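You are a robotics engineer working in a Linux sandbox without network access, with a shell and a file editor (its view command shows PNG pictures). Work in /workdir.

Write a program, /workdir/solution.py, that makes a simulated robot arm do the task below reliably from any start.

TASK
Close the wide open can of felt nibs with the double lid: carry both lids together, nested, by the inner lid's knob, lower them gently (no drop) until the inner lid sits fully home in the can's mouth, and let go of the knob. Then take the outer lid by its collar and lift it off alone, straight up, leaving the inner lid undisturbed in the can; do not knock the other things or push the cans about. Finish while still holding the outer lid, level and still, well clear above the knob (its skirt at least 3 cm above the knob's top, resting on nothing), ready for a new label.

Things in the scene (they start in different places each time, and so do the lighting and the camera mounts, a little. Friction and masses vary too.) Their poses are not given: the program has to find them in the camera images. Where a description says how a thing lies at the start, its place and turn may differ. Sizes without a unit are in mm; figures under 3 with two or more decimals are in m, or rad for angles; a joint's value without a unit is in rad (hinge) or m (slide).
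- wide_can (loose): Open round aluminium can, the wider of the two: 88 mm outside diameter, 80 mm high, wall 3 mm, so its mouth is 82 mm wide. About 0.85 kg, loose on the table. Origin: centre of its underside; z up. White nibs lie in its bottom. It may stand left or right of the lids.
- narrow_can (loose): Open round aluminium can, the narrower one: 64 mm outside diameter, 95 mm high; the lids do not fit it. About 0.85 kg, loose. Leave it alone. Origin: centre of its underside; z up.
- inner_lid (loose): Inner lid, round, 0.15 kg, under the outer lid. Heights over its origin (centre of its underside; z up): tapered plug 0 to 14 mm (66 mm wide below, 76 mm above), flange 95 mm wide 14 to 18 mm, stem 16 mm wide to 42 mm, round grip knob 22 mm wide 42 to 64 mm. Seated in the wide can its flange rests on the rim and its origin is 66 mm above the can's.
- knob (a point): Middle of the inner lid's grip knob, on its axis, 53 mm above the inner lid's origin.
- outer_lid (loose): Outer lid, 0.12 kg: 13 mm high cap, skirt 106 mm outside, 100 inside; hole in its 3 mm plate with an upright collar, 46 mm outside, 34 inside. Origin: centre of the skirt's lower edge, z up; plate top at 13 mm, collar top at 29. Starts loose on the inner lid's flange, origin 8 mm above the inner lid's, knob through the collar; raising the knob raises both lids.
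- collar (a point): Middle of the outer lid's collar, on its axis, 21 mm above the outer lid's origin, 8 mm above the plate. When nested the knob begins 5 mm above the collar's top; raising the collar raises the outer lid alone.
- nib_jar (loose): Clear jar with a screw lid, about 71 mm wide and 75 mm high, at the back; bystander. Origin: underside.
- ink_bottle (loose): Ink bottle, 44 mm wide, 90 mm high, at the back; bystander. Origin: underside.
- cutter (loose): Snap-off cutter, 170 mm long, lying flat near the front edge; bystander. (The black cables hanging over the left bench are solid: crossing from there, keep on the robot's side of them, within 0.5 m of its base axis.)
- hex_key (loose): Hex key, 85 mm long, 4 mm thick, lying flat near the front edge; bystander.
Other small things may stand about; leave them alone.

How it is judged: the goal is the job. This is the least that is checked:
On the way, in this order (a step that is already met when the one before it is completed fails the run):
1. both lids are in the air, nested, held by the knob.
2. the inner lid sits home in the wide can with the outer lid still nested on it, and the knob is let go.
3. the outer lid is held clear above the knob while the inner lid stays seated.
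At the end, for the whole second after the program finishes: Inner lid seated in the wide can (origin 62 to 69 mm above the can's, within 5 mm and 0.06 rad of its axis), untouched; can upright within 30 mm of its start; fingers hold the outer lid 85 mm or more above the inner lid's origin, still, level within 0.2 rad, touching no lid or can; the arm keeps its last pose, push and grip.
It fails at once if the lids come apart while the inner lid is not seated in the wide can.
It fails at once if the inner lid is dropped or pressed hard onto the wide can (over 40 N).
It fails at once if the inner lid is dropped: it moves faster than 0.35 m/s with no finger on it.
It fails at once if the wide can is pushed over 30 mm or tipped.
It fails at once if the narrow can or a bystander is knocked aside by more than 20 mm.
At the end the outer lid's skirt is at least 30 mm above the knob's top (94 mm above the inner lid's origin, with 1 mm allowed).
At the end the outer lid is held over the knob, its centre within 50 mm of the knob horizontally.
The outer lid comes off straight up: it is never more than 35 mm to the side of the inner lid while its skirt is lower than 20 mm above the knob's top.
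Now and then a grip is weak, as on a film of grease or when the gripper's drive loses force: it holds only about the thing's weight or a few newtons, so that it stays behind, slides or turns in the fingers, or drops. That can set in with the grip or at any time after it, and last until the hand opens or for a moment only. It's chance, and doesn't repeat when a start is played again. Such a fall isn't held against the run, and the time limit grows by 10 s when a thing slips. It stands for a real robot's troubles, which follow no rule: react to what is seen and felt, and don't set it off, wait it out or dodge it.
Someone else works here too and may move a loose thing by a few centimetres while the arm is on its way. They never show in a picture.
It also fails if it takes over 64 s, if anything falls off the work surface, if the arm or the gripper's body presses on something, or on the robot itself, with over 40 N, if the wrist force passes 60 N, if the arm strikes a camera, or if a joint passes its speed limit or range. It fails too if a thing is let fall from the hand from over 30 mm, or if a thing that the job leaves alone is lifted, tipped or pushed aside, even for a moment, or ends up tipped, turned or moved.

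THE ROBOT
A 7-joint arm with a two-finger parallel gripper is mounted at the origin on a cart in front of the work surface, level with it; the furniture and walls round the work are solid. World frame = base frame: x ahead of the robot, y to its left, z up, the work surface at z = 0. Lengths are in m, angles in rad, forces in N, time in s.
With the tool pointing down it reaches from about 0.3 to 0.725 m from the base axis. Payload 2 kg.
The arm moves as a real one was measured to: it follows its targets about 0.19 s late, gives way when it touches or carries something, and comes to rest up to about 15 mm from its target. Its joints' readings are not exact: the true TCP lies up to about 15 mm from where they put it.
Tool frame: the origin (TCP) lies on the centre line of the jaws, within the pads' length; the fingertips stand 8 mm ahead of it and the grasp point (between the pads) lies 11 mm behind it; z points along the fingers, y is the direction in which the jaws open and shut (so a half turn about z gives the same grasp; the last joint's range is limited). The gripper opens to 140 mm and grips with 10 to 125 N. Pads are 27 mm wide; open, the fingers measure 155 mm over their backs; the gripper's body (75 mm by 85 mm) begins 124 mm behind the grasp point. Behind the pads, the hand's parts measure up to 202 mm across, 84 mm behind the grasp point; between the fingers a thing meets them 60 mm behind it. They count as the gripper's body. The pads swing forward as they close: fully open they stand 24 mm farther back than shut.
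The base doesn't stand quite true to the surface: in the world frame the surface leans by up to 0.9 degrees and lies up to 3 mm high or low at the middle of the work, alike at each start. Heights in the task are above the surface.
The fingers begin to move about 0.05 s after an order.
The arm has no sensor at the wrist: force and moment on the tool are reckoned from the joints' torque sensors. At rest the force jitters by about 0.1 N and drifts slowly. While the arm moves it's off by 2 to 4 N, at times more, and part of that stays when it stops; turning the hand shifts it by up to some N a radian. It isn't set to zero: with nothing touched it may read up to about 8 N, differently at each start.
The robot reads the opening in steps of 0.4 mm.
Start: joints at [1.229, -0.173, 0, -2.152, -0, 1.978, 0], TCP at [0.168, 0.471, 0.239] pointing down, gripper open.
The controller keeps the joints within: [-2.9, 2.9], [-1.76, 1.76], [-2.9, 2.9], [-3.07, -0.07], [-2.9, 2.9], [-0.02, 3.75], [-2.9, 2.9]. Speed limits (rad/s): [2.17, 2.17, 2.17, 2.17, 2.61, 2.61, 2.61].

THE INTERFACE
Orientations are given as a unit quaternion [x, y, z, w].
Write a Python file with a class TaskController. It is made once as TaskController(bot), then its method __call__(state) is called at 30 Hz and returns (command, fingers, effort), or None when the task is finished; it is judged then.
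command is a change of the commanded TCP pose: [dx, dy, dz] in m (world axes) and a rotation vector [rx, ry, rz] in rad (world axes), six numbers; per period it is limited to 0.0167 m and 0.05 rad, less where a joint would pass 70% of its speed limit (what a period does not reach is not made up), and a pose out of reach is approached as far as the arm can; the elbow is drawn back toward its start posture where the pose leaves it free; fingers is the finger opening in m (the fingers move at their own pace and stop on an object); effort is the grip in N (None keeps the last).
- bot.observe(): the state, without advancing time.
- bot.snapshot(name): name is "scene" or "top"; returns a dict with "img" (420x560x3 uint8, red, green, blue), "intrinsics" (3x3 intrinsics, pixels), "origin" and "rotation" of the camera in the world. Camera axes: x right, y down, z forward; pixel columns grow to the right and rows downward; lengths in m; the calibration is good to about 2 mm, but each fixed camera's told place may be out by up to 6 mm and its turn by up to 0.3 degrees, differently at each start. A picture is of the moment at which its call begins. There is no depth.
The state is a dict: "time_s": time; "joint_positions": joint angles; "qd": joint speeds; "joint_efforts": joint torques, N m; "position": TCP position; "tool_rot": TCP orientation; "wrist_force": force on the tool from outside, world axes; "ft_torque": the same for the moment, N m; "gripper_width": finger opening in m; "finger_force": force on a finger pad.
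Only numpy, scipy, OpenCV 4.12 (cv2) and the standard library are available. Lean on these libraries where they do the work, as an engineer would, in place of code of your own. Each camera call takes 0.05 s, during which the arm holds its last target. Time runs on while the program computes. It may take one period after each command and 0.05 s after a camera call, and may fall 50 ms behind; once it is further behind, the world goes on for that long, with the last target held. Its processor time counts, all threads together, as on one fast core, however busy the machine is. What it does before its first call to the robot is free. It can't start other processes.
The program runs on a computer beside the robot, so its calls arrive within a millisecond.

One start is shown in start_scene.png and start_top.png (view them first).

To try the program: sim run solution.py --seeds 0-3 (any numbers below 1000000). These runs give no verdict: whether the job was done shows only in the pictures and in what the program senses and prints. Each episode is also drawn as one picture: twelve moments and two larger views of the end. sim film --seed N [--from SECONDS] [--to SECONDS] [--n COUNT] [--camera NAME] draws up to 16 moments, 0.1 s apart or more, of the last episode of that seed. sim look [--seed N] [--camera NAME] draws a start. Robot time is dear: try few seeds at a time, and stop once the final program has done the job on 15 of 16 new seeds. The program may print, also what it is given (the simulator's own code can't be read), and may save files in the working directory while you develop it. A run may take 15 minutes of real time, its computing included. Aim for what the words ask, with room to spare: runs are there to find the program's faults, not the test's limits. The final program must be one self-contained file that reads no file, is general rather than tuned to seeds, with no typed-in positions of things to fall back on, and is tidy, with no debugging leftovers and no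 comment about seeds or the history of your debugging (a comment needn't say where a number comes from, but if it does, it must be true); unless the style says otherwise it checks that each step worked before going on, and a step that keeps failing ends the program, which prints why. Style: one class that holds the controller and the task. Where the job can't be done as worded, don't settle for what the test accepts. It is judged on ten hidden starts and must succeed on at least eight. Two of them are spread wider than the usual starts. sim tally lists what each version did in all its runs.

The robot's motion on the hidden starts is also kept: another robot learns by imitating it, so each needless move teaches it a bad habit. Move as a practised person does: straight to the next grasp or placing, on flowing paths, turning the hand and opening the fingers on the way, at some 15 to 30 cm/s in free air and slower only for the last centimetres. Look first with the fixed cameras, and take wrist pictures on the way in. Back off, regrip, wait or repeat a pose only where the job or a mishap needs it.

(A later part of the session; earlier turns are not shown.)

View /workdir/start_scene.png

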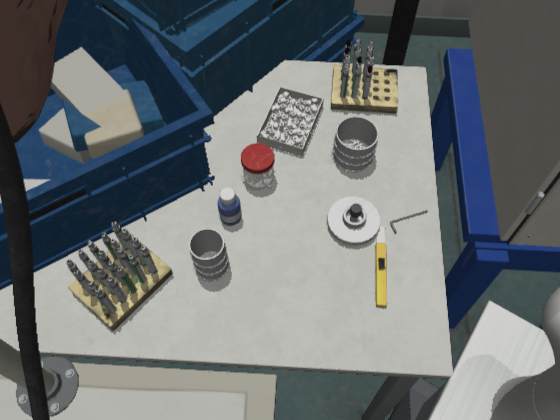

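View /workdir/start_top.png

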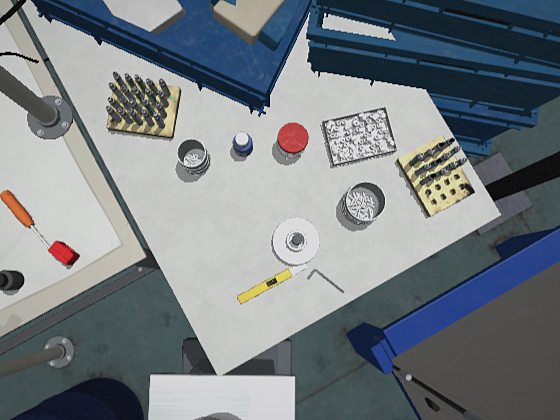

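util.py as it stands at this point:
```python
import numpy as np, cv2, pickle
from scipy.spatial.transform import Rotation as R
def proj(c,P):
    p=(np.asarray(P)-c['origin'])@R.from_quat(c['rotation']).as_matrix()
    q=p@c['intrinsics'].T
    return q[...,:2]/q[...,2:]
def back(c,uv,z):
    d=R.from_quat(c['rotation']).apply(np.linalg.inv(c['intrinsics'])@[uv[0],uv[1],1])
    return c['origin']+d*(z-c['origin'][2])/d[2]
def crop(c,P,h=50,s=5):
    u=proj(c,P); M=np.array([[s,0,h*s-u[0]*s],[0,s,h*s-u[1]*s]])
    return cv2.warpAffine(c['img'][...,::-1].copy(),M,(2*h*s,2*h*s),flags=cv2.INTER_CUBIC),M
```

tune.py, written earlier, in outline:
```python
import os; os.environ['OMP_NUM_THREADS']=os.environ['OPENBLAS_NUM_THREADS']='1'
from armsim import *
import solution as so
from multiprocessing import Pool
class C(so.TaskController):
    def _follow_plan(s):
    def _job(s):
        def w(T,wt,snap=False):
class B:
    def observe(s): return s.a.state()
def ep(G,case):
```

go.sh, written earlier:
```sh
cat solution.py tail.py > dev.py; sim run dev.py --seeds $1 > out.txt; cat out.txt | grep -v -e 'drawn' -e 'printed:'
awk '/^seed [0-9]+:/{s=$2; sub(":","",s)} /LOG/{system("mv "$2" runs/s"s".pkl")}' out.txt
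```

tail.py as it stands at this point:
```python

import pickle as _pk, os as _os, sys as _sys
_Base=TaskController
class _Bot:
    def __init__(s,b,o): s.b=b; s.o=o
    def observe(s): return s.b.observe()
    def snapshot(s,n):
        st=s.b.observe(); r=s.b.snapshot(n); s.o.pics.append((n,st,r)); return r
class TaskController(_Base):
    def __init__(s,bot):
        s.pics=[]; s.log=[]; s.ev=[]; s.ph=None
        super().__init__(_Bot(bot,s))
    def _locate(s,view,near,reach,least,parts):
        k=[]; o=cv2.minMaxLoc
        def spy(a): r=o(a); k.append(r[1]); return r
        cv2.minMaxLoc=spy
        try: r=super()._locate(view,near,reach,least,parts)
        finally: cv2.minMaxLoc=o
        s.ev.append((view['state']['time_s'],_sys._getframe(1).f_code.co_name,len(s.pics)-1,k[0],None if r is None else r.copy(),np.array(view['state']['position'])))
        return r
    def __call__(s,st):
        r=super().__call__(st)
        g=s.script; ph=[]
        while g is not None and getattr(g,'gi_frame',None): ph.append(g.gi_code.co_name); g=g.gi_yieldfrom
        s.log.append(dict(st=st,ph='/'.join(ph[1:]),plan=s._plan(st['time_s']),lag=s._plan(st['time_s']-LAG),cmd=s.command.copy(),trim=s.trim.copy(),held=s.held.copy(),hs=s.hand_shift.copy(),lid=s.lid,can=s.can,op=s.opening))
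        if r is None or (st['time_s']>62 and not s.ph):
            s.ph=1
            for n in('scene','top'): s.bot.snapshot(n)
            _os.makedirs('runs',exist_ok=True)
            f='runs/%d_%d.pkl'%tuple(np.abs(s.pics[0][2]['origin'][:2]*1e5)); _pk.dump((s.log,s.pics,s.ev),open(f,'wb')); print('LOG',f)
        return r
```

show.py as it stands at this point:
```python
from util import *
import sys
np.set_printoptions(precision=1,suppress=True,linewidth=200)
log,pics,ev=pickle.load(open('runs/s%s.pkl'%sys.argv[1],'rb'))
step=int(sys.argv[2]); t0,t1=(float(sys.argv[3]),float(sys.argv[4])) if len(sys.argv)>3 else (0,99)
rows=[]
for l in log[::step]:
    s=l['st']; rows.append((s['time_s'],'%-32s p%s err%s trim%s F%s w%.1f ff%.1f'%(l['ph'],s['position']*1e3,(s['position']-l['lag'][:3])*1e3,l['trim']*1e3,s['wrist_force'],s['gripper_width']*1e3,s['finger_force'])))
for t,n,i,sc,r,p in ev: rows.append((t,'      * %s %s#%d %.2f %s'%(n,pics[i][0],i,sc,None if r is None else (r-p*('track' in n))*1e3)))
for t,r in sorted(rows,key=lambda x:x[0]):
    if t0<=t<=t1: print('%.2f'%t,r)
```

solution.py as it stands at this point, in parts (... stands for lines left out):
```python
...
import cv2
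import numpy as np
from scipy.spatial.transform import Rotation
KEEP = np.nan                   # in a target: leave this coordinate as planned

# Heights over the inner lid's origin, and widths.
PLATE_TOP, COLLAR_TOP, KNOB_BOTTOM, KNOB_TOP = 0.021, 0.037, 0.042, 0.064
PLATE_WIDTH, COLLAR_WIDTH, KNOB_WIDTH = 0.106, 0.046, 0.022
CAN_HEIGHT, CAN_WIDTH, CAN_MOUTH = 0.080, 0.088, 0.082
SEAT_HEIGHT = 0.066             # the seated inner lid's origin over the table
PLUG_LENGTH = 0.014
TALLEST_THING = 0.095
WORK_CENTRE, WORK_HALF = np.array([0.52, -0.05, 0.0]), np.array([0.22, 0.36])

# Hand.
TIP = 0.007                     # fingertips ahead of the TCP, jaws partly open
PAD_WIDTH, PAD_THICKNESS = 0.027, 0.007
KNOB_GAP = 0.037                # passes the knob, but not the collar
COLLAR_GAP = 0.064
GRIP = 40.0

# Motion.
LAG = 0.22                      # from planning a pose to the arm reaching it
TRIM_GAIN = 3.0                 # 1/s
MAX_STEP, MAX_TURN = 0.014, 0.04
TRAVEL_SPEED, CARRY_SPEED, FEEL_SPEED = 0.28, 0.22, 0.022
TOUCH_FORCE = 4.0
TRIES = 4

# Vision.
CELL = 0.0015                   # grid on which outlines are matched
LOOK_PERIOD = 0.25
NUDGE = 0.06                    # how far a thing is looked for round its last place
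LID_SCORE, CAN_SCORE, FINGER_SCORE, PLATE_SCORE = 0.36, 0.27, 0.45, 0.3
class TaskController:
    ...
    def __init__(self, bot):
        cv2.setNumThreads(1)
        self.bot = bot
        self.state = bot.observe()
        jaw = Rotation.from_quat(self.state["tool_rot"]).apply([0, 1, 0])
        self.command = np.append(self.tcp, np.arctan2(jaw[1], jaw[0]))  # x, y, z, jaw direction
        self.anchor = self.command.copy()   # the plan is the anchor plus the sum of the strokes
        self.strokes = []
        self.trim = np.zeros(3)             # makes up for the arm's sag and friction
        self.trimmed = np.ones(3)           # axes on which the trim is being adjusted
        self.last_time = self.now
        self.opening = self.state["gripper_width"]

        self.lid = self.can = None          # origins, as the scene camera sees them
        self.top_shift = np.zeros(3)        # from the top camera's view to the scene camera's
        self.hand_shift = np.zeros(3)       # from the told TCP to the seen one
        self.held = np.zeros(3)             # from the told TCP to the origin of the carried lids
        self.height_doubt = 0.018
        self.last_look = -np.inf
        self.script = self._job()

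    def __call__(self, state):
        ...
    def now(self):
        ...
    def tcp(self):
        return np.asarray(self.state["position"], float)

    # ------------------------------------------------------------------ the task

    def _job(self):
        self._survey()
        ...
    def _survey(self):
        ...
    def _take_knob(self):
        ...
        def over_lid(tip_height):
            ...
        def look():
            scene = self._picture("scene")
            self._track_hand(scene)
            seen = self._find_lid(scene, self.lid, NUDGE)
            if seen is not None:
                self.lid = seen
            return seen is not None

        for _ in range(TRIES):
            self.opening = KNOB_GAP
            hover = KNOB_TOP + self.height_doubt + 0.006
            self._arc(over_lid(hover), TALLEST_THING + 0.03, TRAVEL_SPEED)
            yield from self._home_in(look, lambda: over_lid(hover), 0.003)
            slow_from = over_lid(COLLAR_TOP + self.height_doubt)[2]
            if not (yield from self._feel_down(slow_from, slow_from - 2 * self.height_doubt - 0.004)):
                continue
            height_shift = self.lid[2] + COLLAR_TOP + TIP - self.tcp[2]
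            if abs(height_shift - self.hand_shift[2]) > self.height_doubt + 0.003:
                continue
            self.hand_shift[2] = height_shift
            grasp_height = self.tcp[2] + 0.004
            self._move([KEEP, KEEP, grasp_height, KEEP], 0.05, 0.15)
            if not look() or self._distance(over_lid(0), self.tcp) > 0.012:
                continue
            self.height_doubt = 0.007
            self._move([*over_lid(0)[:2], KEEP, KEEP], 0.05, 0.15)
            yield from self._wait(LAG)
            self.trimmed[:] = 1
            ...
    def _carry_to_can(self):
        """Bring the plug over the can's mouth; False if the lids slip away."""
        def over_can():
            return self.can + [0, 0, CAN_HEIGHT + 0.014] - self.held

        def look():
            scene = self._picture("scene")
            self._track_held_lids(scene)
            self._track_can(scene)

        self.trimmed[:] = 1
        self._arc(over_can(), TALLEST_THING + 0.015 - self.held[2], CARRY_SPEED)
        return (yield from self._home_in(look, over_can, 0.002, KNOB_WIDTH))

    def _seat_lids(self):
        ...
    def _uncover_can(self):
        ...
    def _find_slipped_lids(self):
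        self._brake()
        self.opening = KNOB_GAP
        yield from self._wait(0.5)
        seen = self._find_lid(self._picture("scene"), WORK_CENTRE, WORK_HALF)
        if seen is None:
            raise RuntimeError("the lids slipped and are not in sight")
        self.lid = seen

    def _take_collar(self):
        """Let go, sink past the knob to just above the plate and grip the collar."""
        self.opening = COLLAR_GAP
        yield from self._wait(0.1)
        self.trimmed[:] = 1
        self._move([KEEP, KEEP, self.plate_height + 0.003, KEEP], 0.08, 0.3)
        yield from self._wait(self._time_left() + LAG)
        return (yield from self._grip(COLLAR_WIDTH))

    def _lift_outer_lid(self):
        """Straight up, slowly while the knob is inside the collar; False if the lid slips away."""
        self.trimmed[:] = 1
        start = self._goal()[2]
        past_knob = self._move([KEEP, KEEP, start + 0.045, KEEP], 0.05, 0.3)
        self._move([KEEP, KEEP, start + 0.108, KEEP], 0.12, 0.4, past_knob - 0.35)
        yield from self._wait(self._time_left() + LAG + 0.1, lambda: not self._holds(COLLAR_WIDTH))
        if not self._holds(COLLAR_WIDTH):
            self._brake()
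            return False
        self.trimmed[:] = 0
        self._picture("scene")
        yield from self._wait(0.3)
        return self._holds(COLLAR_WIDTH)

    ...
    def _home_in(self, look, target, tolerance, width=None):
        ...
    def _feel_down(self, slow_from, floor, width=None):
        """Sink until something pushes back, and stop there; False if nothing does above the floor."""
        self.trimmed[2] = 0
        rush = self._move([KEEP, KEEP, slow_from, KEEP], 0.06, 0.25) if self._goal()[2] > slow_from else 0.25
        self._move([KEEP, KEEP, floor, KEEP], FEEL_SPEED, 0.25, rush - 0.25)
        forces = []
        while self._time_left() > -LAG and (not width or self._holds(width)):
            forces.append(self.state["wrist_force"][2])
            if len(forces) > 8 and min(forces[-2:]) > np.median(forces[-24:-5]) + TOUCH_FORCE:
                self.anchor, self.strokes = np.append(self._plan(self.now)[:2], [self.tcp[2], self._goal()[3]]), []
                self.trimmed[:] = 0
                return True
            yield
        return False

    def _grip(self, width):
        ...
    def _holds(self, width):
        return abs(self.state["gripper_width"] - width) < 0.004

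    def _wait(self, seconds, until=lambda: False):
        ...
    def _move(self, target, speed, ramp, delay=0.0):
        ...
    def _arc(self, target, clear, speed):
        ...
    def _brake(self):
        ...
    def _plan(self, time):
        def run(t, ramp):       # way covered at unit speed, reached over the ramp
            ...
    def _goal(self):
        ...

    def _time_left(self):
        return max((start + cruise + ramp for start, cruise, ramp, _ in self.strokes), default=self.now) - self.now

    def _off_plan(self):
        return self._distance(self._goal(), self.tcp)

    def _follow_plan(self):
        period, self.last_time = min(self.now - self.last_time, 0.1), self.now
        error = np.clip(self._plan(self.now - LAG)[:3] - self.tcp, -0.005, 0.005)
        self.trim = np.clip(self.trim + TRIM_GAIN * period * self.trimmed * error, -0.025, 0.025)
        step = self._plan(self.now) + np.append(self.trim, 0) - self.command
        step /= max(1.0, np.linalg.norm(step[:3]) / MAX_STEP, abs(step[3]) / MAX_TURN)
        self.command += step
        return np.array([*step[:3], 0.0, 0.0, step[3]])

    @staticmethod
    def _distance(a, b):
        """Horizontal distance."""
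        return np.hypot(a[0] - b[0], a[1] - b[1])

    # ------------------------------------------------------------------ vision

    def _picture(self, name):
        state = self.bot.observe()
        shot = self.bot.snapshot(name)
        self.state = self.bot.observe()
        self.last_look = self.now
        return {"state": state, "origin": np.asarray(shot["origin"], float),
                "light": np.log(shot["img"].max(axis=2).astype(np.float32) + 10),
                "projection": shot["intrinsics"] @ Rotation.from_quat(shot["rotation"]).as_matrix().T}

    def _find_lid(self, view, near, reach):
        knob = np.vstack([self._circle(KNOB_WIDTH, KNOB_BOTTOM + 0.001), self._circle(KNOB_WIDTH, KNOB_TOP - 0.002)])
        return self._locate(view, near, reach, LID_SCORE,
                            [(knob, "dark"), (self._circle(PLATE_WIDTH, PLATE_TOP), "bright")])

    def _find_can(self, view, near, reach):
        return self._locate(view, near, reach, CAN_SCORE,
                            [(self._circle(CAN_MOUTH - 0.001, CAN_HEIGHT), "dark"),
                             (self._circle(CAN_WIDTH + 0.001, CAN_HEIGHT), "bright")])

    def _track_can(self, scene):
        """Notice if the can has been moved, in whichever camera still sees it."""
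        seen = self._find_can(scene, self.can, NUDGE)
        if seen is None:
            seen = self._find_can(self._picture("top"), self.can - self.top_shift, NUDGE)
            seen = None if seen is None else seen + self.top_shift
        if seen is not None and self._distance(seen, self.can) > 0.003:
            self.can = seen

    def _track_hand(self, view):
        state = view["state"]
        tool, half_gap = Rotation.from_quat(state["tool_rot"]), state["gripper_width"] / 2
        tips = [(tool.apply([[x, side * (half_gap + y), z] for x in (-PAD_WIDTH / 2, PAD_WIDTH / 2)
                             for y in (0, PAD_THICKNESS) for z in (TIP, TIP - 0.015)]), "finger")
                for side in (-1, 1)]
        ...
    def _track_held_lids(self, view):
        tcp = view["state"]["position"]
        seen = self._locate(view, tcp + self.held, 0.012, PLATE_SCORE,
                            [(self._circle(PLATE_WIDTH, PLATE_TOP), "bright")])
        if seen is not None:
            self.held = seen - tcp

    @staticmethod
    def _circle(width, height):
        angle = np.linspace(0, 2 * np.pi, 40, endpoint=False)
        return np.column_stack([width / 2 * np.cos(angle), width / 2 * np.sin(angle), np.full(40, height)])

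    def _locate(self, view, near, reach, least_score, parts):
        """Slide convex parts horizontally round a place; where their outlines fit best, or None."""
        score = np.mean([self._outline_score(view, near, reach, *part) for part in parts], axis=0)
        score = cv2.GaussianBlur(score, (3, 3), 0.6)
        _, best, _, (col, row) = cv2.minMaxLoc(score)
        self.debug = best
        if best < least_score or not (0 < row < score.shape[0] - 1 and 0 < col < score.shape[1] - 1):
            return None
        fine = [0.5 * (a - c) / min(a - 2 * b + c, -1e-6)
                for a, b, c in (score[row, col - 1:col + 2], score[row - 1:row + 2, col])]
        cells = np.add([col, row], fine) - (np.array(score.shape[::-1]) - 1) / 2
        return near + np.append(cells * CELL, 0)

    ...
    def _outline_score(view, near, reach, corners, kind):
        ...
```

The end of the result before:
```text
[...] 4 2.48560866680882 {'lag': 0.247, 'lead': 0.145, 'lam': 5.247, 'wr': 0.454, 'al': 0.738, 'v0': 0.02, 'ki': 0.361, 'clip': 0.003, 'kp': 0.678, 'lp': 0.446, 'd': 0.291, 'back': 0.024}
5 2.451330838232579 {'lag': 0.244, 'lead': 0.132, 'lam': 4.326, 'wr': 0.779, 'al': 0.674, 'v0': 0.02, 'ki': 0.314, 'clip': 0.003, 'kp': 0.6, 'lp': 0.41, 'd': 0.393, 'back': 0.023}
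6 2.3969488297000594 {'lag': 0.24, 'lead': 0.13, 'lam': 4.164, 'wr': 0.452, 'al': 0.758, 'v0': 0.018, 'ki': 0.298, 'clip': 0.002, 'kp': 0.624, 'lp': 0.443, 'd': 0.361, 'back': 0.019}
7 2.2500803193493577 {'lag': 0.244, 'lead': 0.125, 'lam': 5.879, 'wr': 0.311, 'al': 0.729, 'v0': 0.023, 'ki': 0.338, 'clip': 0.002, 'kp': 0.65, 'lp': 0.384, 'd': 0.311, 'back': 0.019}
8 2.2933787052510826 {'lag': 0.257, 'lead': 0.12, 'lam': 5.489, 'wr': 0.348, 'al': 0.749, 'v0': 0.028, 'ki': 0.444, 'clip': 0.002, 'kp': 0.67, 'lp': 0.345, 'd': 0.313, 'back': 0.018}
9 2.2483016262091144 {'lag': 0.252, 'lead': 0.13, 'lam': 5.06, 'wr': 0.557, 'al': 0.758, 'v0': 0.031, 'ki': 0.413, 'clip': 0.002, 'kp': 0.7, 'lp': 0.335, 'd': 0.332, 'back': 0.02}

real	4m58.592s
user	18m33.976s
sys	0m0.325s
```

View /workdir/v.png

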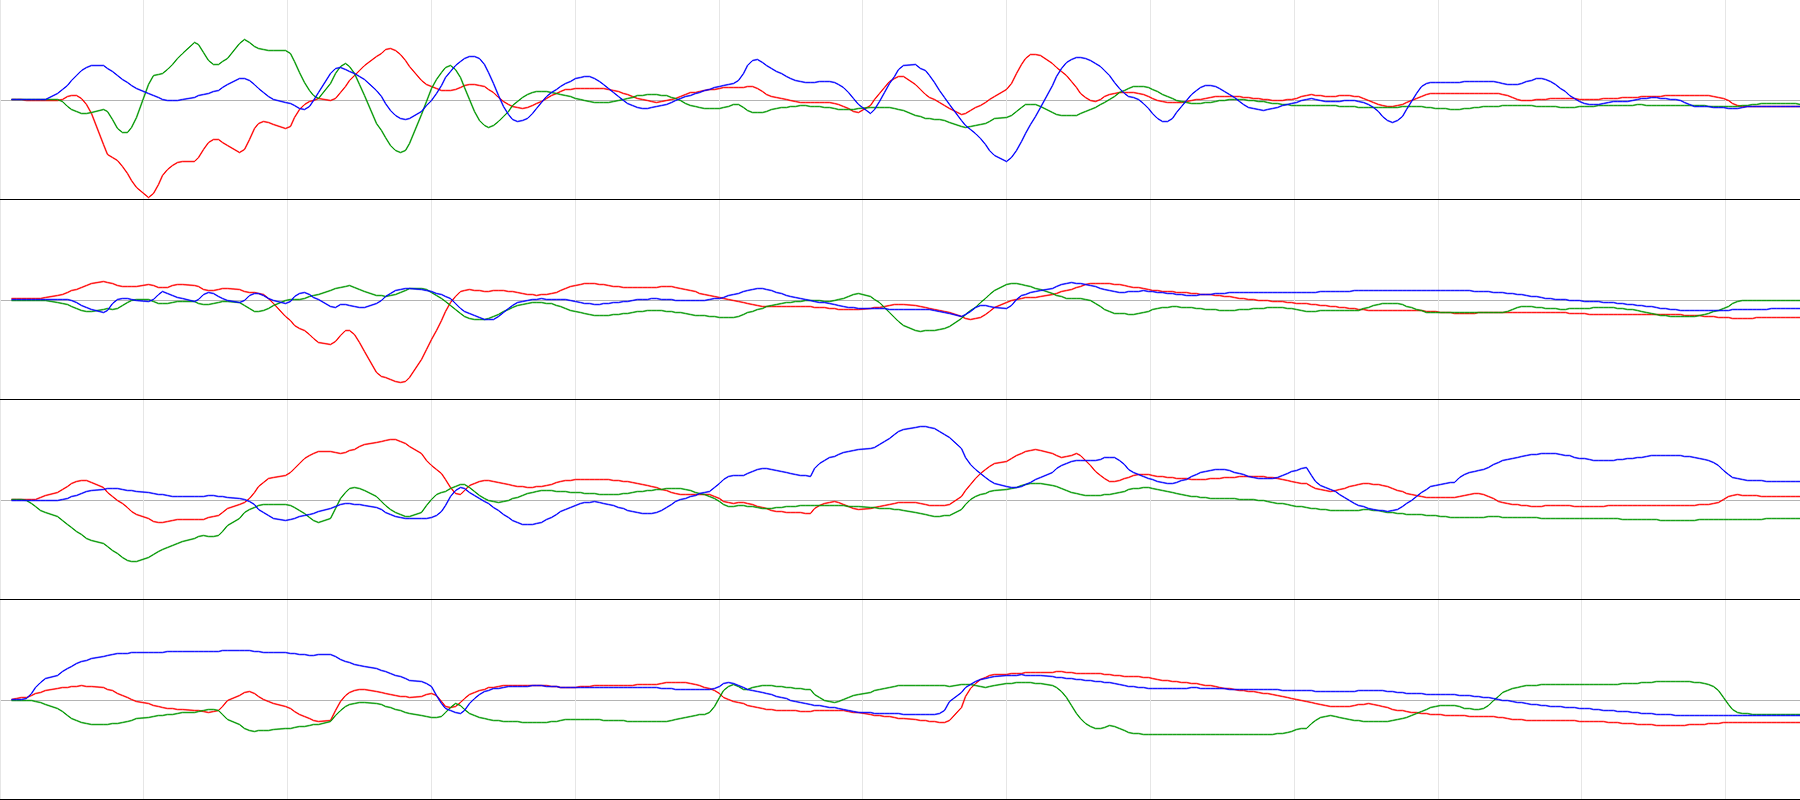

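```bash
cd /workdir; cp solution.py v1.py; python3 - <<'E'
s=open('solution.py').read()
def rep(a,b,n=1):
    global s
    assert s.count(a)>=1,a
    s=s.replace(a,b)
rep('''LAG = 0.22                      # from planning a pose to the arm reaching it
TRIM_GAIN = 3.0                 # 1/s
MAX_STEP, MAX_TURN = 0.014, 0.04
''','''LAG = 0.24                      # from planning a pose to the arm reaching it
MAX_STEP, MAX_TURN = 0.015, 0.045
''')
rep('TOUCH_FORCE = 4.0','TOUCH_FORCE = 2.5')
rep('''# Motion.''','''# Arm: link offsets and twists (modified Denavit-Hartenberg), and the springs and joint friction
# that describe how it follows its targets.
LINKS = [(0, 0.333, 0), (0, 0, -90), (0, 0.316, 90), (0.0825, 0, 90),
         (-0.0825, 0.384, -90), (0, 0, 90), (0.088, 0, 90)]
FLANGE = 0.107
JOINT_SPRING = np.diag([40.0, 30, 50, 25, 35, 25, 10])
FLANGE_SPRING = np.diag([400.0, 400, 400, 15, 15, 15])
JOINT_FRICTION = np.array([0.6, 0.85, 0.45, 0.8, 1.0, 0.68, 0.45])

# Motion.''')
rep('TALLEST_THING = 0.095\n','TALLEST_THING = 0.095\nINNER_WEIGHT, OUTER_WEIGHT = 1.5, 1.2\n')
a=s.index('        jaw = Rotation.from_quat(self.state'); b=s.index('        self.last_time = self.now\n')
s=s[:a]+'''        self.sent_position, self.sent_turn = self.tcp, self.tool
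        jaw = self.tool.apply([0, 1, 0])
        # The plan (x, y, z, direction of the jaws) is the anchor plus the sum of the strokes.
        self.anchor = np.append(self.tcp, np.arctan2(jaw[1], jaw[0]))
        self.strokes = []
        self.sag = np.zeros(3)
        self.lead = np.zeros(6)             # how far the command is set off from the plan
        self.load = 0.0
'''+s[b:]
rep('''        return np.asarray(self.state["position"], float)
''','''        return np.asarray(self.state["position"], float)

    @property
    def tool(self):
        return Rotation.from_quat(self.state["tool_rot"])
''')
import re
s=re.sub(r' +self\.trimmed\[.\] = \d\n','',s)
a=s.index('    def _follow_plan'); b=s.index('    @staticmethod\n    def _distance')
s=s[:a]+'''    def _follow_plan(self):
        """The next command: the plan, set off by what the soft arm needs against friction and load."""
        period, self.last_time = min(self.now - self.last_time, 0.1), self.now
        due = self._plan(self.now - LAG)
        error = np.append(due[:3] - self.tcp, (self._pointing_down(due[3]) * self.tool.inv()).as_rotvec())
        pace = (self._plan(self.now - 0.10) - self._plan(self.now - 0.14)) / 0.04
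        at_tcp, at_flange = self._jacobians()
        joint_pace = np.linalg.pinv(at_tcp) @ (np.insert(pace, 3, [0, 0]) + error * [5, 5, 5, 2, 2, 2])
        torque = 0.75 * JOINT_FRICTION * np.tanh(joint_pace / 0.028) + at_tcp[2] * self.load
        lead = at_tcp @ np.linalg.solve(JOINT_SPRING + at_flange.T @ FLANGE_SPRING @ at_flange, torque)
        self.sag = np.clip(self.sag + 0.6 * period * np.clip(error[:3], -0.003, 0.003), -0.01, 0.01)
        lead[:3] += 0.6 * error[:3] + self.sag
        self.lead += 0.38 * (lead - self.lead)

        pose = self._plan(self.now)
        turn = Rotation.from_rotvec(self.lead[3:]) * self._pointing_down(pose[3])
        step = np.append(pose[:3] + self.lead[:3] - self.sent_position, (turn * self.sent_turn.inv()).as_rotvec())
        step /= max(1.0, np.linalg.norm(step[:3]) / MAX_STEP, np.linalg.norm(step[3:]) / MAX_TURN)
        self.sent_position = self.sent_position + step[:3]
        self.sent_turn = Rotation.from_rotvec(step[3:]) * self.sent_turn
        return step

    def _jacobians(self):
        """Of the TCP and of the flange."""
        turn, place, axes, places = np.eye(3), np.zeros(3), [], []
        for (along, up, twist), angle in zip(LINKS, self.state["joint_positions"]):
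            place = place + along * turn[:, 0]
            turn = turn @ Rotation.from_euler("XZ", [np.radians(twist), angle]).as_matrix()
            place = place + up * turn[:, 2]
            axes.append(turn[:, 2])
            places.append(place)
        return [np.hstack([np.cross(axes, point - np.array(places)), axes]).T
                for point in (self.tcp, place + FLANGE * turn[:, 2])]

    @staticmethod
    def _pointing_down(jaw):
        return Rotation.from_euler("yz", [np.pi, jaw - np.pi / 2])

'''+s[b:]
a=s.index('        forces = []'); b=s.index('    def _grip')
s=s[:a]+'''        heights, forces = [], []
        while self._time_left() > -LAG - 0.1 and (not width or self._holds(width)):
            heights.append(self.tcp[2])
            forces.append(self.state["wrist_force"][2])
            if len(forces) > 8:
                push = np.mean(forces[-3:]) - np.median(forces[-24:-6])
                stalled = heights[-5] - heights[-1] < 0.0007 and heights[-1] > self._plan(self.now - LAG)[2] + 0.002
                if push > (TOUCH_FORCE if stalled else 4 * TOUCH_FORCE):
                    self.anchor, self.strokes = self._plan(self.now), []
                    self.anchor[2] = heights[-1]
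                    return True
            yield
        return False

'''+s[b:]
rep('''return abs(self.state["gripper_width"] - width) < 0.004''','''return -0.0065 < self.state["gripper_width"] - width < 0.002      # the pads give a little''')
rep('''        self._arc(over_can(), TALL''','''        self.load = INNER_WEIGHT + OUTER_WEIGHT
        self._arc(over_can(), TALL''')
rep('''        self.opening = COLLAR_GAP
''','''        self.opening, self.load = COLLAR_GAP, 0.0
''')
rep('''        self._brake()
        self.opening = KNOB_GAP
''','''        self._brake()
        self.opening, self.load = KNOB_GAP, 0.0
''')
rep('''        start = self._goal()[2]
''','''        start, self.load = self._goal()[2], OUTER_WEIGHT
''')
rep('        self.debug = best\n','')
rep('''            yield from self._wait(LAG)
            yield from self._wait(1.0, lambda: self.tcp[2] > grasp_height - 0.002 and self._off_plan() < 0.003)''','''            yield from self._wait(0.8, lambda: self.tcp[2] > grasp_height - 0.002 and self._off_plan() < 0.003)''')
open('solution.py','w').write(s)
t=open('tail.py').read().replace("cmd=s.command.copy(),trim=s.trim.copy()","cmd=np.r_[s.sent_position,s.sent_turn.as_rotvec()],trim=s.lead[:3].copy()")
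t=t.replace("len(s.pics)-1,k[0]","[i for i,p in enumerate(s.pics) if p[1]['time_s']==view['state']['time_s']][0],k[0]")
open('tail.py','w').write(t)
E
cp runs/s0.pkl runs/s0_v1.pkl
cat > ov.py <<'E'
from util import *
import sys
# overlay: seed, times
def circ(r,z): a=np.linspace(0,6.283,24); return np.c_[r*np.cos(a),r*np.sin(a),np.full(24,z)]
ims=[]
for arg in sys.argv[1:]:
    sd,ts=arg.split(':'); log,pics,ev=pickle.load(open('runs/s%s.pkl'%sd,'rb'))
    for T in map(float,ts.split(',')):
        i=min((i for i,p in enumerate(pics) if p[0]=='scene'),key=lambda i:abs(pics[i][1]['time_s']-T)); n,st,c=pics[i]
        im,M=crop(c,st['position']-[0,0,.04],60,4)
        def dr(P,col):
            for u in proj(c,P)@M[:,:2].T+M[:,2]: cv2.circle(im,(int(u[0]),int(u[1])),1,col,-1)
        l=min(log,key=lambda l:abs(l['st']['time_s']-st['time_s'])); dr(l['can']+circ(.044,.08),(0,0,255))
        for t,nm,k,sc,r,p in ev:
            if k==i and r is not None and 'lid' in nm: dr(r+circ(.053,.021),(0,255,0))
        cv2.putText(im,'%s %.2f'%(sd,st['time_s']),(5,20),0,.7,(0,255,255),2); ims.append(im)
while len(ims)%4: ims.append(ims[0]*0)
cv2.imwrite('v.png',np.vstack([np.hstack(ims[i:i+4]) for i in range(0,len(ims),4)]))
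E
python3 ov.py 0:6.58,8.1,8.73,9.05,9.68,11.5,14.35,21.7
cat > chk.py <<'E'
import tune,solution as so
from tune import *
C._follow_plan=lambda s:(so.TaskController._follow_plan(s),setattr(s,'e',np.r_[s._plan(s.now-.24)[:3]-s.tcp,0,0,0]))[0]
for cs in CASES:
    o=ep(G0,cs); k=o[:,1]>=1; print(np.abs(o[k,2:5]).max(0)*1e3,o[k,2:5].std(0)*1e3)
E
python3 chk.py
```

View /workdir/v.png

```text
[3.8809 2.0653 4.8003] [0.8274 0.702  1.5906]
[5.2962 4.6501 4.724 ] [1.0813 1.4601 1.7923]
[3.5731 3.3319 2.8834] [0.842  0.7712 0.9565]
```

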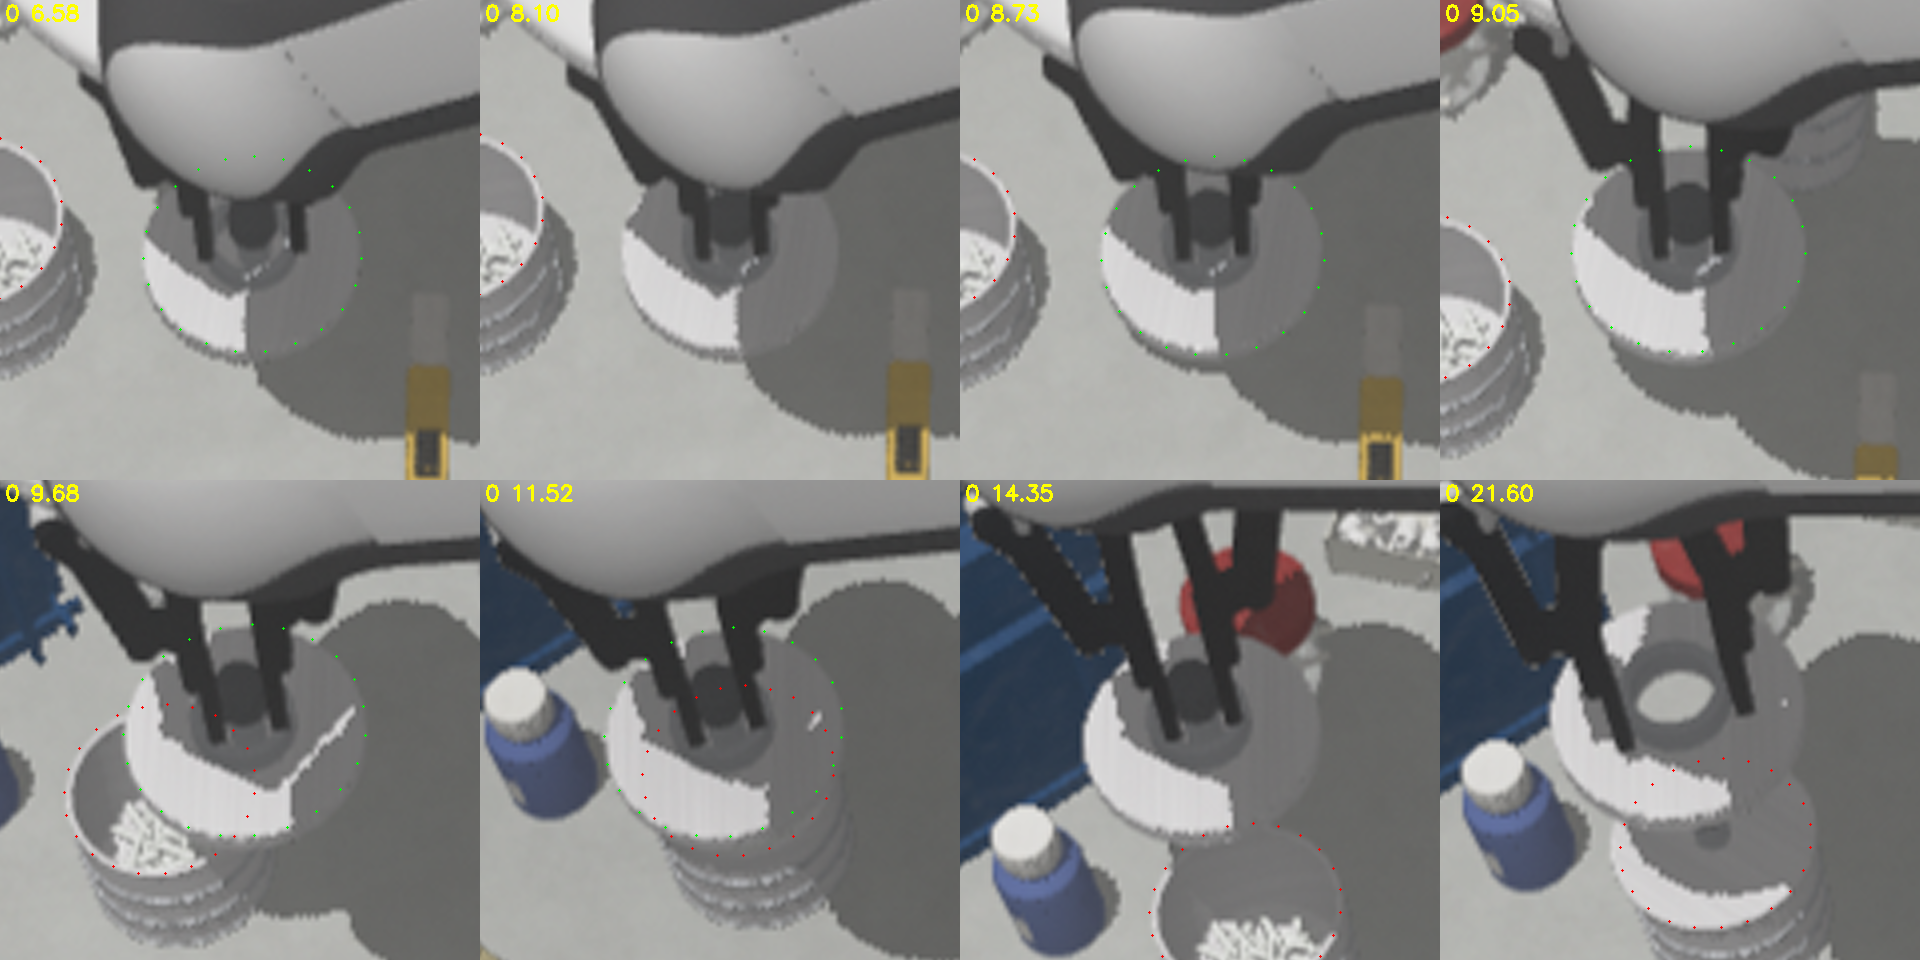

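```bash
cd /workdir; cat > sumr.py <<'E'
from util import *
import sys,itertools
np.set_printoptions(precision=1,suppress=True,linewidth=200)
for sd in sys.argv[1:]:
    log,pics,ev=pickle.load(open('runs/s%s.pkl'%sd,'rb')); print('== seed',sd,'lid',log[0]['lid'][:2]*1e3,'can',log[0]['can'][:2]*1e3)
    for ph,g in itertools.groupby(log,lambda l:l['ph'].replace('/_wait','')):
        g=list(g); l=g[-1]; s=l['st']; e=np.array([x['st']['position']-x['lag'][:3] for x in g])*1e3; F=np.array([x['st']['wrist_force'] for x in g])
        print(' %5.2f-%5.2f %-34s p%s e%s max%s dF%s w%.0f/%.0fN hs%s held%s lid%s can%s'%(g[0]['st']['time_s'],s['time_s'],ph,s['position']*1e3,e[-1],np.abs(e).max(0),np.ptp(F,axis=0),s['gripper_width']*1e3,s['finger_force'],l['hs']*1e3,l['held']*1e3,(l['lid']-log[0]['lid'])[:2]*1e3,(l['can']-log[0]['can'])[:2]*1e3))
    print('   ',' '.join('%.1f%s%s%.2f'%(t,{'_track_hand':'H','_find_lid':'L','_find_can':'C'}.get(n,'P'),'t' if pics[i][0]=='top' else ':',sc) for t,n,i,sc,r,p in ev if t>1.8))
E
bash go.sh 5-6; bash go.sh 11; python3 sumr.py 5 6 11
```

```text
seed 5: ran (15.02 s, 0.09 s of it while the program computed)
  peaks (forces smoothed over 0.04 s; joint_speed as a share of its limit): {'wrist_N': 10.4, 'joint_speed': 0.52}
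    /workdir/dev.py:460: RuntimeWarning: invalid value encountered in divide
      np.add.at(template, (cells[..., 1], cells[..., 0]), normals / np.linalg.norm(normals, axis=1).sum() / 25)
    Done: the can is closed and the outer lid is held above the knob.
    LOG runs/25503_38450.pkl
seed 6: ran (18.83 s, 0.07 s of it while the program computed)
  peaks (forces smoothed over 0.04 s; joint_speed as a share of its limit): {'wrist_N': 7.68, 'joint_speed': 0.42}
    Done: the can is closed and the outer lid is held above the knob.
    LOG runs/26585_38486.pkl
2 run
seed 11: ran (15.07 s, 0.09 s of it while the program computed)
  peaks (forces smoothed over 0.04 s; joint_speed as a share of its limit): {'wrist_N': 7.19, 'joint_speed': 0.4}
    Done: the can is closed and the outer lid is held above the knob.
    LOG runs/23543_38070.pkl
1 run
== seed 5 lid [551.8 -25.1] can [ 428.  -248.4]
  0.00- 3.17 _take_knob/_home_in                p[550.8 -33.6  94.3] e[-3.  -2.7 -3.8] max[10.8  5.8  4.4] dF[4.7 8.1 3.9] w37/0N hs[0.  6.6 0. ] held[0. 0. 0.] lid[ 0.1 -0.2] can[0. 0.]
  3.21- 4.92 _take_knob/_feel_down              p[552.6 -29.7  48.4] e[0.7 2.2 2.9] max[2.9 5.5 4.1] dF[ 4.7  2.4 21.6] w37/4N hs[0.1 6.7 0. ] held[0. 0. 0.] lid[ 0.2 -0.1] can[0. 0.]
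  4.96- 5.61 _take_knob                         p[553.2 -28.2  50.3] e[ 1.6  1.4 -2.1] max[1.6 2.2 3.3] dF[ 3.8  3.6 13.4] w37/0N hs[ 0.9  4.4 -4.4] held[0. 0. 0.] lid[ 0.6 -0.2] can[0. 0.]
  5.64- 5.84 _take_knob/_grip                   p[553.  -29.2  51.8] e[ 1.5  0.5 -0.5] max[2.1 1.4 1.8] dF[ 0.7  2.5 10.2] w20/40N hs[ 0.9  4.4 -4.4] held[0. 0. 0.] lid[ 0.6 -0.2] can[0. 0.]
  5.88- 8.31 _carry_to_can/_home_in             p[ 427.9 -250.4  156.9] e[-1.7 -0.3  1.1] max[4.3 8.7 8.9] dF[2.6 4.7 8. ] w20/40N hs[ 0.9  4.4 -4.4] held[  1.8   3.9 -51.6] lid[ 0.6 -0.2] can[0. 0.]
  8.34- 9.94 _seat_lids/_feel_down              p[ 425.7 -252.2  119. ] e[-0.5  0.   3.4] max[2.4 1.5 3.4] dF[2.3 3.  7.6] w20/40N hs[ 0.9  4.4 -4.4] held[  1.8   3.9 -51.6] lid[ 0.6 -0.2] can[0. 0.]
  9.97-10.81 _take_collar                       p[ 424.9 -251.5  101.7] e[-1.4  0.7 -1.2] max[1.4 0.9 2.4] dF[2.5 3.1 4.1] w64/0N hs[ 0.9  4.4 -4.4] held[  1.8   3.9 -51.6] lid[-123.8 -223.3] can[0. 0.]
 10.84-11.07 _take_collar/_grip                 p[ 425.9 -252.2  102.5] e[-0.3  0.  -0.5] max[1.6 0.8 2.1] dF[4.5 1.1 4.6] w43/40N hs[ 0.9  4.4 -4.4] held[  1.8   3.9 -51.6] lid[-123.8 -223.3] can[0. 0.]
 11.11-13.59 _lift_outer_lid                    p[ 426.6 -252.1  211.4] e[0.3 0.1 0.4] max[1.1 0.6 3. ] dF[3.7 2.8 4.4] w43/40N hs[ 0.9  4.4 -4.4] held[  1.8   3.9 -51.6] lid[-123.8 -223.3] can[0. 0.]
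 13.62-13.62                                    p[ 426.6 -252.2  211.4] e[0.3 0.1 0.5] max[0.3 0.1 0.5] dF[0. 0. 0.] w43/40N hs[ 0.9  4.4 -4.4] held[  1.8   3.9 -51.6] lid[-123.8 -223.3] can[0. 0.]
    1.9H:0.58 1.9L:0.19 2.3H:0.57 2.3L:0.19 2.6H:0.57 2.6L:0.38 2.9H:0.65 2.9L:0.52 3.2H:0.65 3.2L:0.55 5.0H:0.65 5.0L:0.38 5.9P:0.28 5.9C:0.16 5.9Ct0.42 6.2P:0.24 6.2C:0.15 6.3Ct0.42 6.6P:0.28 6.6C:0.17 6.7Ct0.42 7.0P:0.26 7.0C:0.27 7.0Ct0.42 7.3P:0.27 7.3C:0.41 7.7P:0.33 7.7C:0.33 8.0P:0.33 8.0C:0.21 8.0Ct0.09 8.3P:0.29 8.3C:0.20 8.4Ct0.09
== seed 6 lid [428.2 -49.3] can [490.5  66.6]
  0.00- 3.18 _take_knob/_home_in                p[427.2 -55.3  92.6] e[-1.4 -0.4 -2.4] max[10.1  6.5  4.2] dF[6.4 6.4 4.9] w37/0N hs[-0.   6.8  0. ] held[0. 0. 0.] lid[-0.1 -0. ] can[0. 0.]
  3.22- 4.90 _take_knob/_feel_down              p[428.7 -55.8  48. ] e[0.5 0.4 1.8] max[1.6 4.3 2.3] dF[ 5.   4.2 12. ] w37/1N hs[0.1 6.8 0. ] held[0. 0. 0.] lid[-0.1  0.1] can[0. 0.]
  4.93- 5.52 _take_knob                         p[428.  -54.3  49.6] e[ 0.7 -0.7 -2.3] max[1.6 1.  3.2] dF[3.3 1.1 7.7] w37/0N hs[ 1.2  4.5 -3.9] held[0. 0. 0.] lid[0.3 0.2] can[0. 0.]
  5.55- 5.75 _take_knob/_grip                   p[427.7 -54.5  51.3] e[ 0.3 -0.9 -0.5] max[0.6 0.9 2. ] dF[ 2.1  1.4 14.7] w20/39N hs[ 1.2  4.5 -3.9] held[0. 0. 0.] lid[0.3 0.2] can[0. 0.]
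  5.78- 6.38 _carry_to_can/_home_in             p[427.1 -52.9  74.4] e[-0.2  0.7 -2.3] max[0.5 1.1 2.4] dF[2.2 1.8 2.5] w21/6N hs[ 1.2  4.5 -3.9] held[  1.2   5.5 -51.2] lid[0.3 0.2] can[0. 0.]
  6.42- 6.88 _find_slipped_lids                 p[427.4 -51.  155.5] e[-0.8  0.8 -0.3] max[4.3 1.5 3.3] dF[4.  3.3 2. ] w37/0N hs[ 1.2  4.5 -3.9] held[  1.2   5.5 -51.2] lid[0.3 0.2] can[0. 0.]
  6.92- 8.02 _take_knob/_home_in                p[425.8 -53.   99.3] e[-2.1  1.  -1.5] max[2.7 2.2 1.8] dF[2.9 3.2 4.4] w37/0N hs[ 1.2  4.6 -3.9] held[  1.2   5.5 -51.2] lid[ 0.6 -0.2] can[0. 0.]
  8.05- 9.35 _take_knob/_feel_down              p[428.4 -53.9  48.1] e[0.5 0.1 1.7] max[2.1 1.3 1.7] dF[3.  3.7 9. ] w37/2N hs[ 1.2  4.6 -3.9] held[  1.2   5.5 -51.2] lid[ 0.6 -0.2] can[0. 0.]
  9.38- 9.93 _take_knob                         p[428.8 -54.6  50. ] e[ 1.1 -0.7 -2.1] max[1.2 0.7 2.9] dF[3.4 1.5 9.2] w37/0N hs[ 1.1  4.3 -4.1] held[  1.2   5.5 -51.2] lid[ 0.5 -0.3] can[0. 0.]
  9.97-10.17 _take_knob/_grip                   p[428.1 -54.3  51.7] e[ 0.4 -0.4 -0.3] max[1.  0.7 1.8] dF[0.6 1.6 9.6] w20/40N hs[ 1.1  4.3 -4.1] held[  1.2   5.5 -51.2] lid[ 0.5 -0.3] can[0. 0.]
 10.20-12.12 _carry_to_can/_home_in             p[487.6  59.5 153.1] e[-1.4 -1.4 -0.7] max[5.3 1.6 5.2] dF[3.8 5.1 6.8] w20/40N hs[ 1.1  4.3 -4.1] held[  1.    4.7 -51.6] lid[ 0.5 -0.3] can[0. 0.]
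 12.15-13.75 _seat_lids/_feel_down              p[490.1  62.3 117.2] e[0.5 0.3 1.6] max[1.1 1.5 2.5] dF[ 4.3  3.5 15.7] w20/40N hs[ 1.1  4.3 -4.1] held[  1.    4.7 -51.6] lid[ 0.5 -0.3] can[0. 0.]
 13.78-14.62 _take_collar                       p[488.8  62.2 100.5] e[-0.7  0.3 -0.7] max[0.9 0.4 2.7] dF[2.9 3.1 2.8] w64/0N hs[ 1.1  4.3 -4.1] held[  1.    4.7 -51.6] lid[ 62.3 115.9] can[0. 0.]
 14.65-14.88 _take_collar/_grip                 p[490.1  62.3 101.4] e[0.6 0.4 0.2] max[0.8 0.4 1.8] dF[2.3 1.1 2. ] w42/40N hs[ 1.1  4.3 -4.1] held[  1.    4.7 -51.6] lid[ 62.3 115.9] can[0. 0.]
 14.92-17.40 _lift_outer_lid                    p[490.   62.  209.6] e[0.5 0.  0.4] max[1.4 0.5 3.4] dF[3.9 4.7 4.6] w42/40N hs[ 1.1  4.3 -4.1] held[  1.    4.7 -51.6] lid[ 62.3 115.9] can[0. 0.]
 17.43-17.43                                    p[490.   61.9 209.6] e[0.5 0.  0.4] max[0.5 0.  0.4] dF[0. 0. 0.] w42/40N hs[ 1.1  4.3 -4.1] held[  1.    4.7 -51.6] lid[ 62.3 115.9] can[0. 0.]
    1.9H:0.53 1.9L:0.18 2.3H:0.55 2.3L:0.27 2.6H:0.67 2.6L:0.57 2.9H:0.71 2.9L:0.59 3.2H:0.70 3.2L:0.59 4.9H:0.67 4.9L:0.49 5.8P:0.27 5.8C:0.44 6.1P:0.26 6.1C:0.44 6.9L:0.54 7.2H:0.72 7.2L:0.56 7.5H:0.72 7.5L:0.56 7.9H:0.72 7.9L:0.53 9.4H:0.54 9.4L:0.40 10.2P:0.25 10.2C:0.44 10.5P:0.24 10.5C:0.44 10.8P:0.24 10.8C:0.44 11.2P:0.30 11.2C:0.45 11.5P:0.23 11.5C:0.44 11.8P:0.18 11.8C:0.25 11.8Ct0.12 12.2P:0.18 12.2C:0.13 12.2Ct0.13
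== seed 11 lid [ 404.2 -191.8] can [451.8 -32.4]
  0.00- 3.49 _take_knob/_home_in                p[ 411.8 -194.4   96.3] e[-0.5  3.2 -0.3] max[9.5 6.5 4.4] dF[5.9 5.8 4.5] w37/0N hs[-6.8  6.5  0. ] held[0. 0. 0.] lid[-0.   0.1] can[0. 0.]
  3.52- 5.17 _take_knob/_feel_down              p[ 411.3 -198.5   48.9] e[ 0.3 -0.2  2. ] max[1.6 5.  2.7] dF[3.9 3.8 9.9] w37/3N hs[-6.5  5.8  0. ] held[0. 0. 0.] lid[-0.1  0.1] can[0. 0.]
  5.21- 5.86 _take_knob                         p[ 411.3 -194.5   50.8] e[ 0.5 -0.  -2.1] max[1.6 1.6 3.5] dF[4.1 3.5 8.4] w37/0N hs[-6.2  2.7 -4.9] held[0. 0. 0.] lid[0.4 0.1] can[0. 0.]
  5.89- 6.09 _take_knob/_grip                   p[ 410.9 -195.3   52.3] e[ 0.1 -0.9 -0.5] max[0.6 0.9 1.7] dF[ 1.5  4.1 15.8] w20/40N hs[-6.2  2.7 -4.9] held[0. 0. 0.] lid[0.4 0.1] can[0. 0.]
  6.12- 8.36 _carry_to_can/_home_in             p[456.6 -37.9 147.8] e[-0.9 -3.2 -0.1] max[4.7 5.  6.7] dF[4.7 6.5 7. ] w20/40N hs[-6.2  2.7 -4.9] held[ -6.7   4.1 -52.2] lid[0.4 0.1] can[0. 0.]
  8.39-10.03 _seat_lids/_feel_down              p[459.2 -37.  117.5] e[ 0.8 -0.5  2. ] max[1.6 3.2 2.3] dF[ 6.3  3.7 14.9] w20/40N hs[-6.2  2.7 -4.9] held[ -6.7   4.6 -52.2] lid[0.4 0.1] can[0. 0.]
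 10.06-10.89 _take_collar                       p[457.3 -36.9 100.8] e[-1.1 -0.4 -0.7] max[1.4 0.8 2.5] dF[5.3 2.8 3.9] w64/0N hs[-6.2  2.7 -4.9] held[ -6.7   4.6 -52.2] lid[ 47.5 159.4] can[0. 0.]
 10.93-11.16 _take_collar/_grip                 p[458.9 -37.1 101.5] e[ 0.5 -0.6  0. ] max[1.3 0.7 2. ] dF[2.8 1.1 3.9] w42/40N hs[-6.2  2.7 -4.9] held[ -6.7   4.6 -52.2] lid[ 47.5 159.4] can[0. 0.]
 11.19-13.64 _lift_outer_lid                    p[458.8 -36.9 209.8] e[ 0.3 -0.4  0.3] max[1.1 0.6 3.3] dF[2.4 3.3 4.5] w42/40N hs[-6.2  2.7 -4.9] held[ -6.7   4.6 -52.2] lid[ 47.5 159.4] can[0. 0.]
 13.68-13.68                                    p[458.8 -36.9 209.8] e[ 0.3 -0.4  0.3] max[0.3 0.4 0.3] dF[0. 0. 0.] w42/40N hs[-6.2  2.7 -4.9] held[ -6.7   4.6 -52.2] lid[ 47.5 159.4] can[0. 0.]
    1.9H:0.49 1.9L:0.23 2.3H:0.52 2.3L:0.34 2.6H:0.58 2.6L:0.29 2.9H:0.61 2.9L:0.62 3.2H:0.65 3.2L:0.63 3.5H:0.67 3.5L:0.63 5.2H:0.68 5.2L:0.57 6.1P:0.55 6.1C:0.54 6.4P:0.55 6.4C:0.54 6.8P:0.54 6.8C:0.54 7.1P:0.46 7.1C:0.54 7.4P:0.41 7.4C:0.54 7.7P:0.41 7.7C:0.49 8.0P:0.41 8.0C:0.22 8.1Ct0.12 8.4P:0.38 8.4C:0.18 8.4Ct0.10
```

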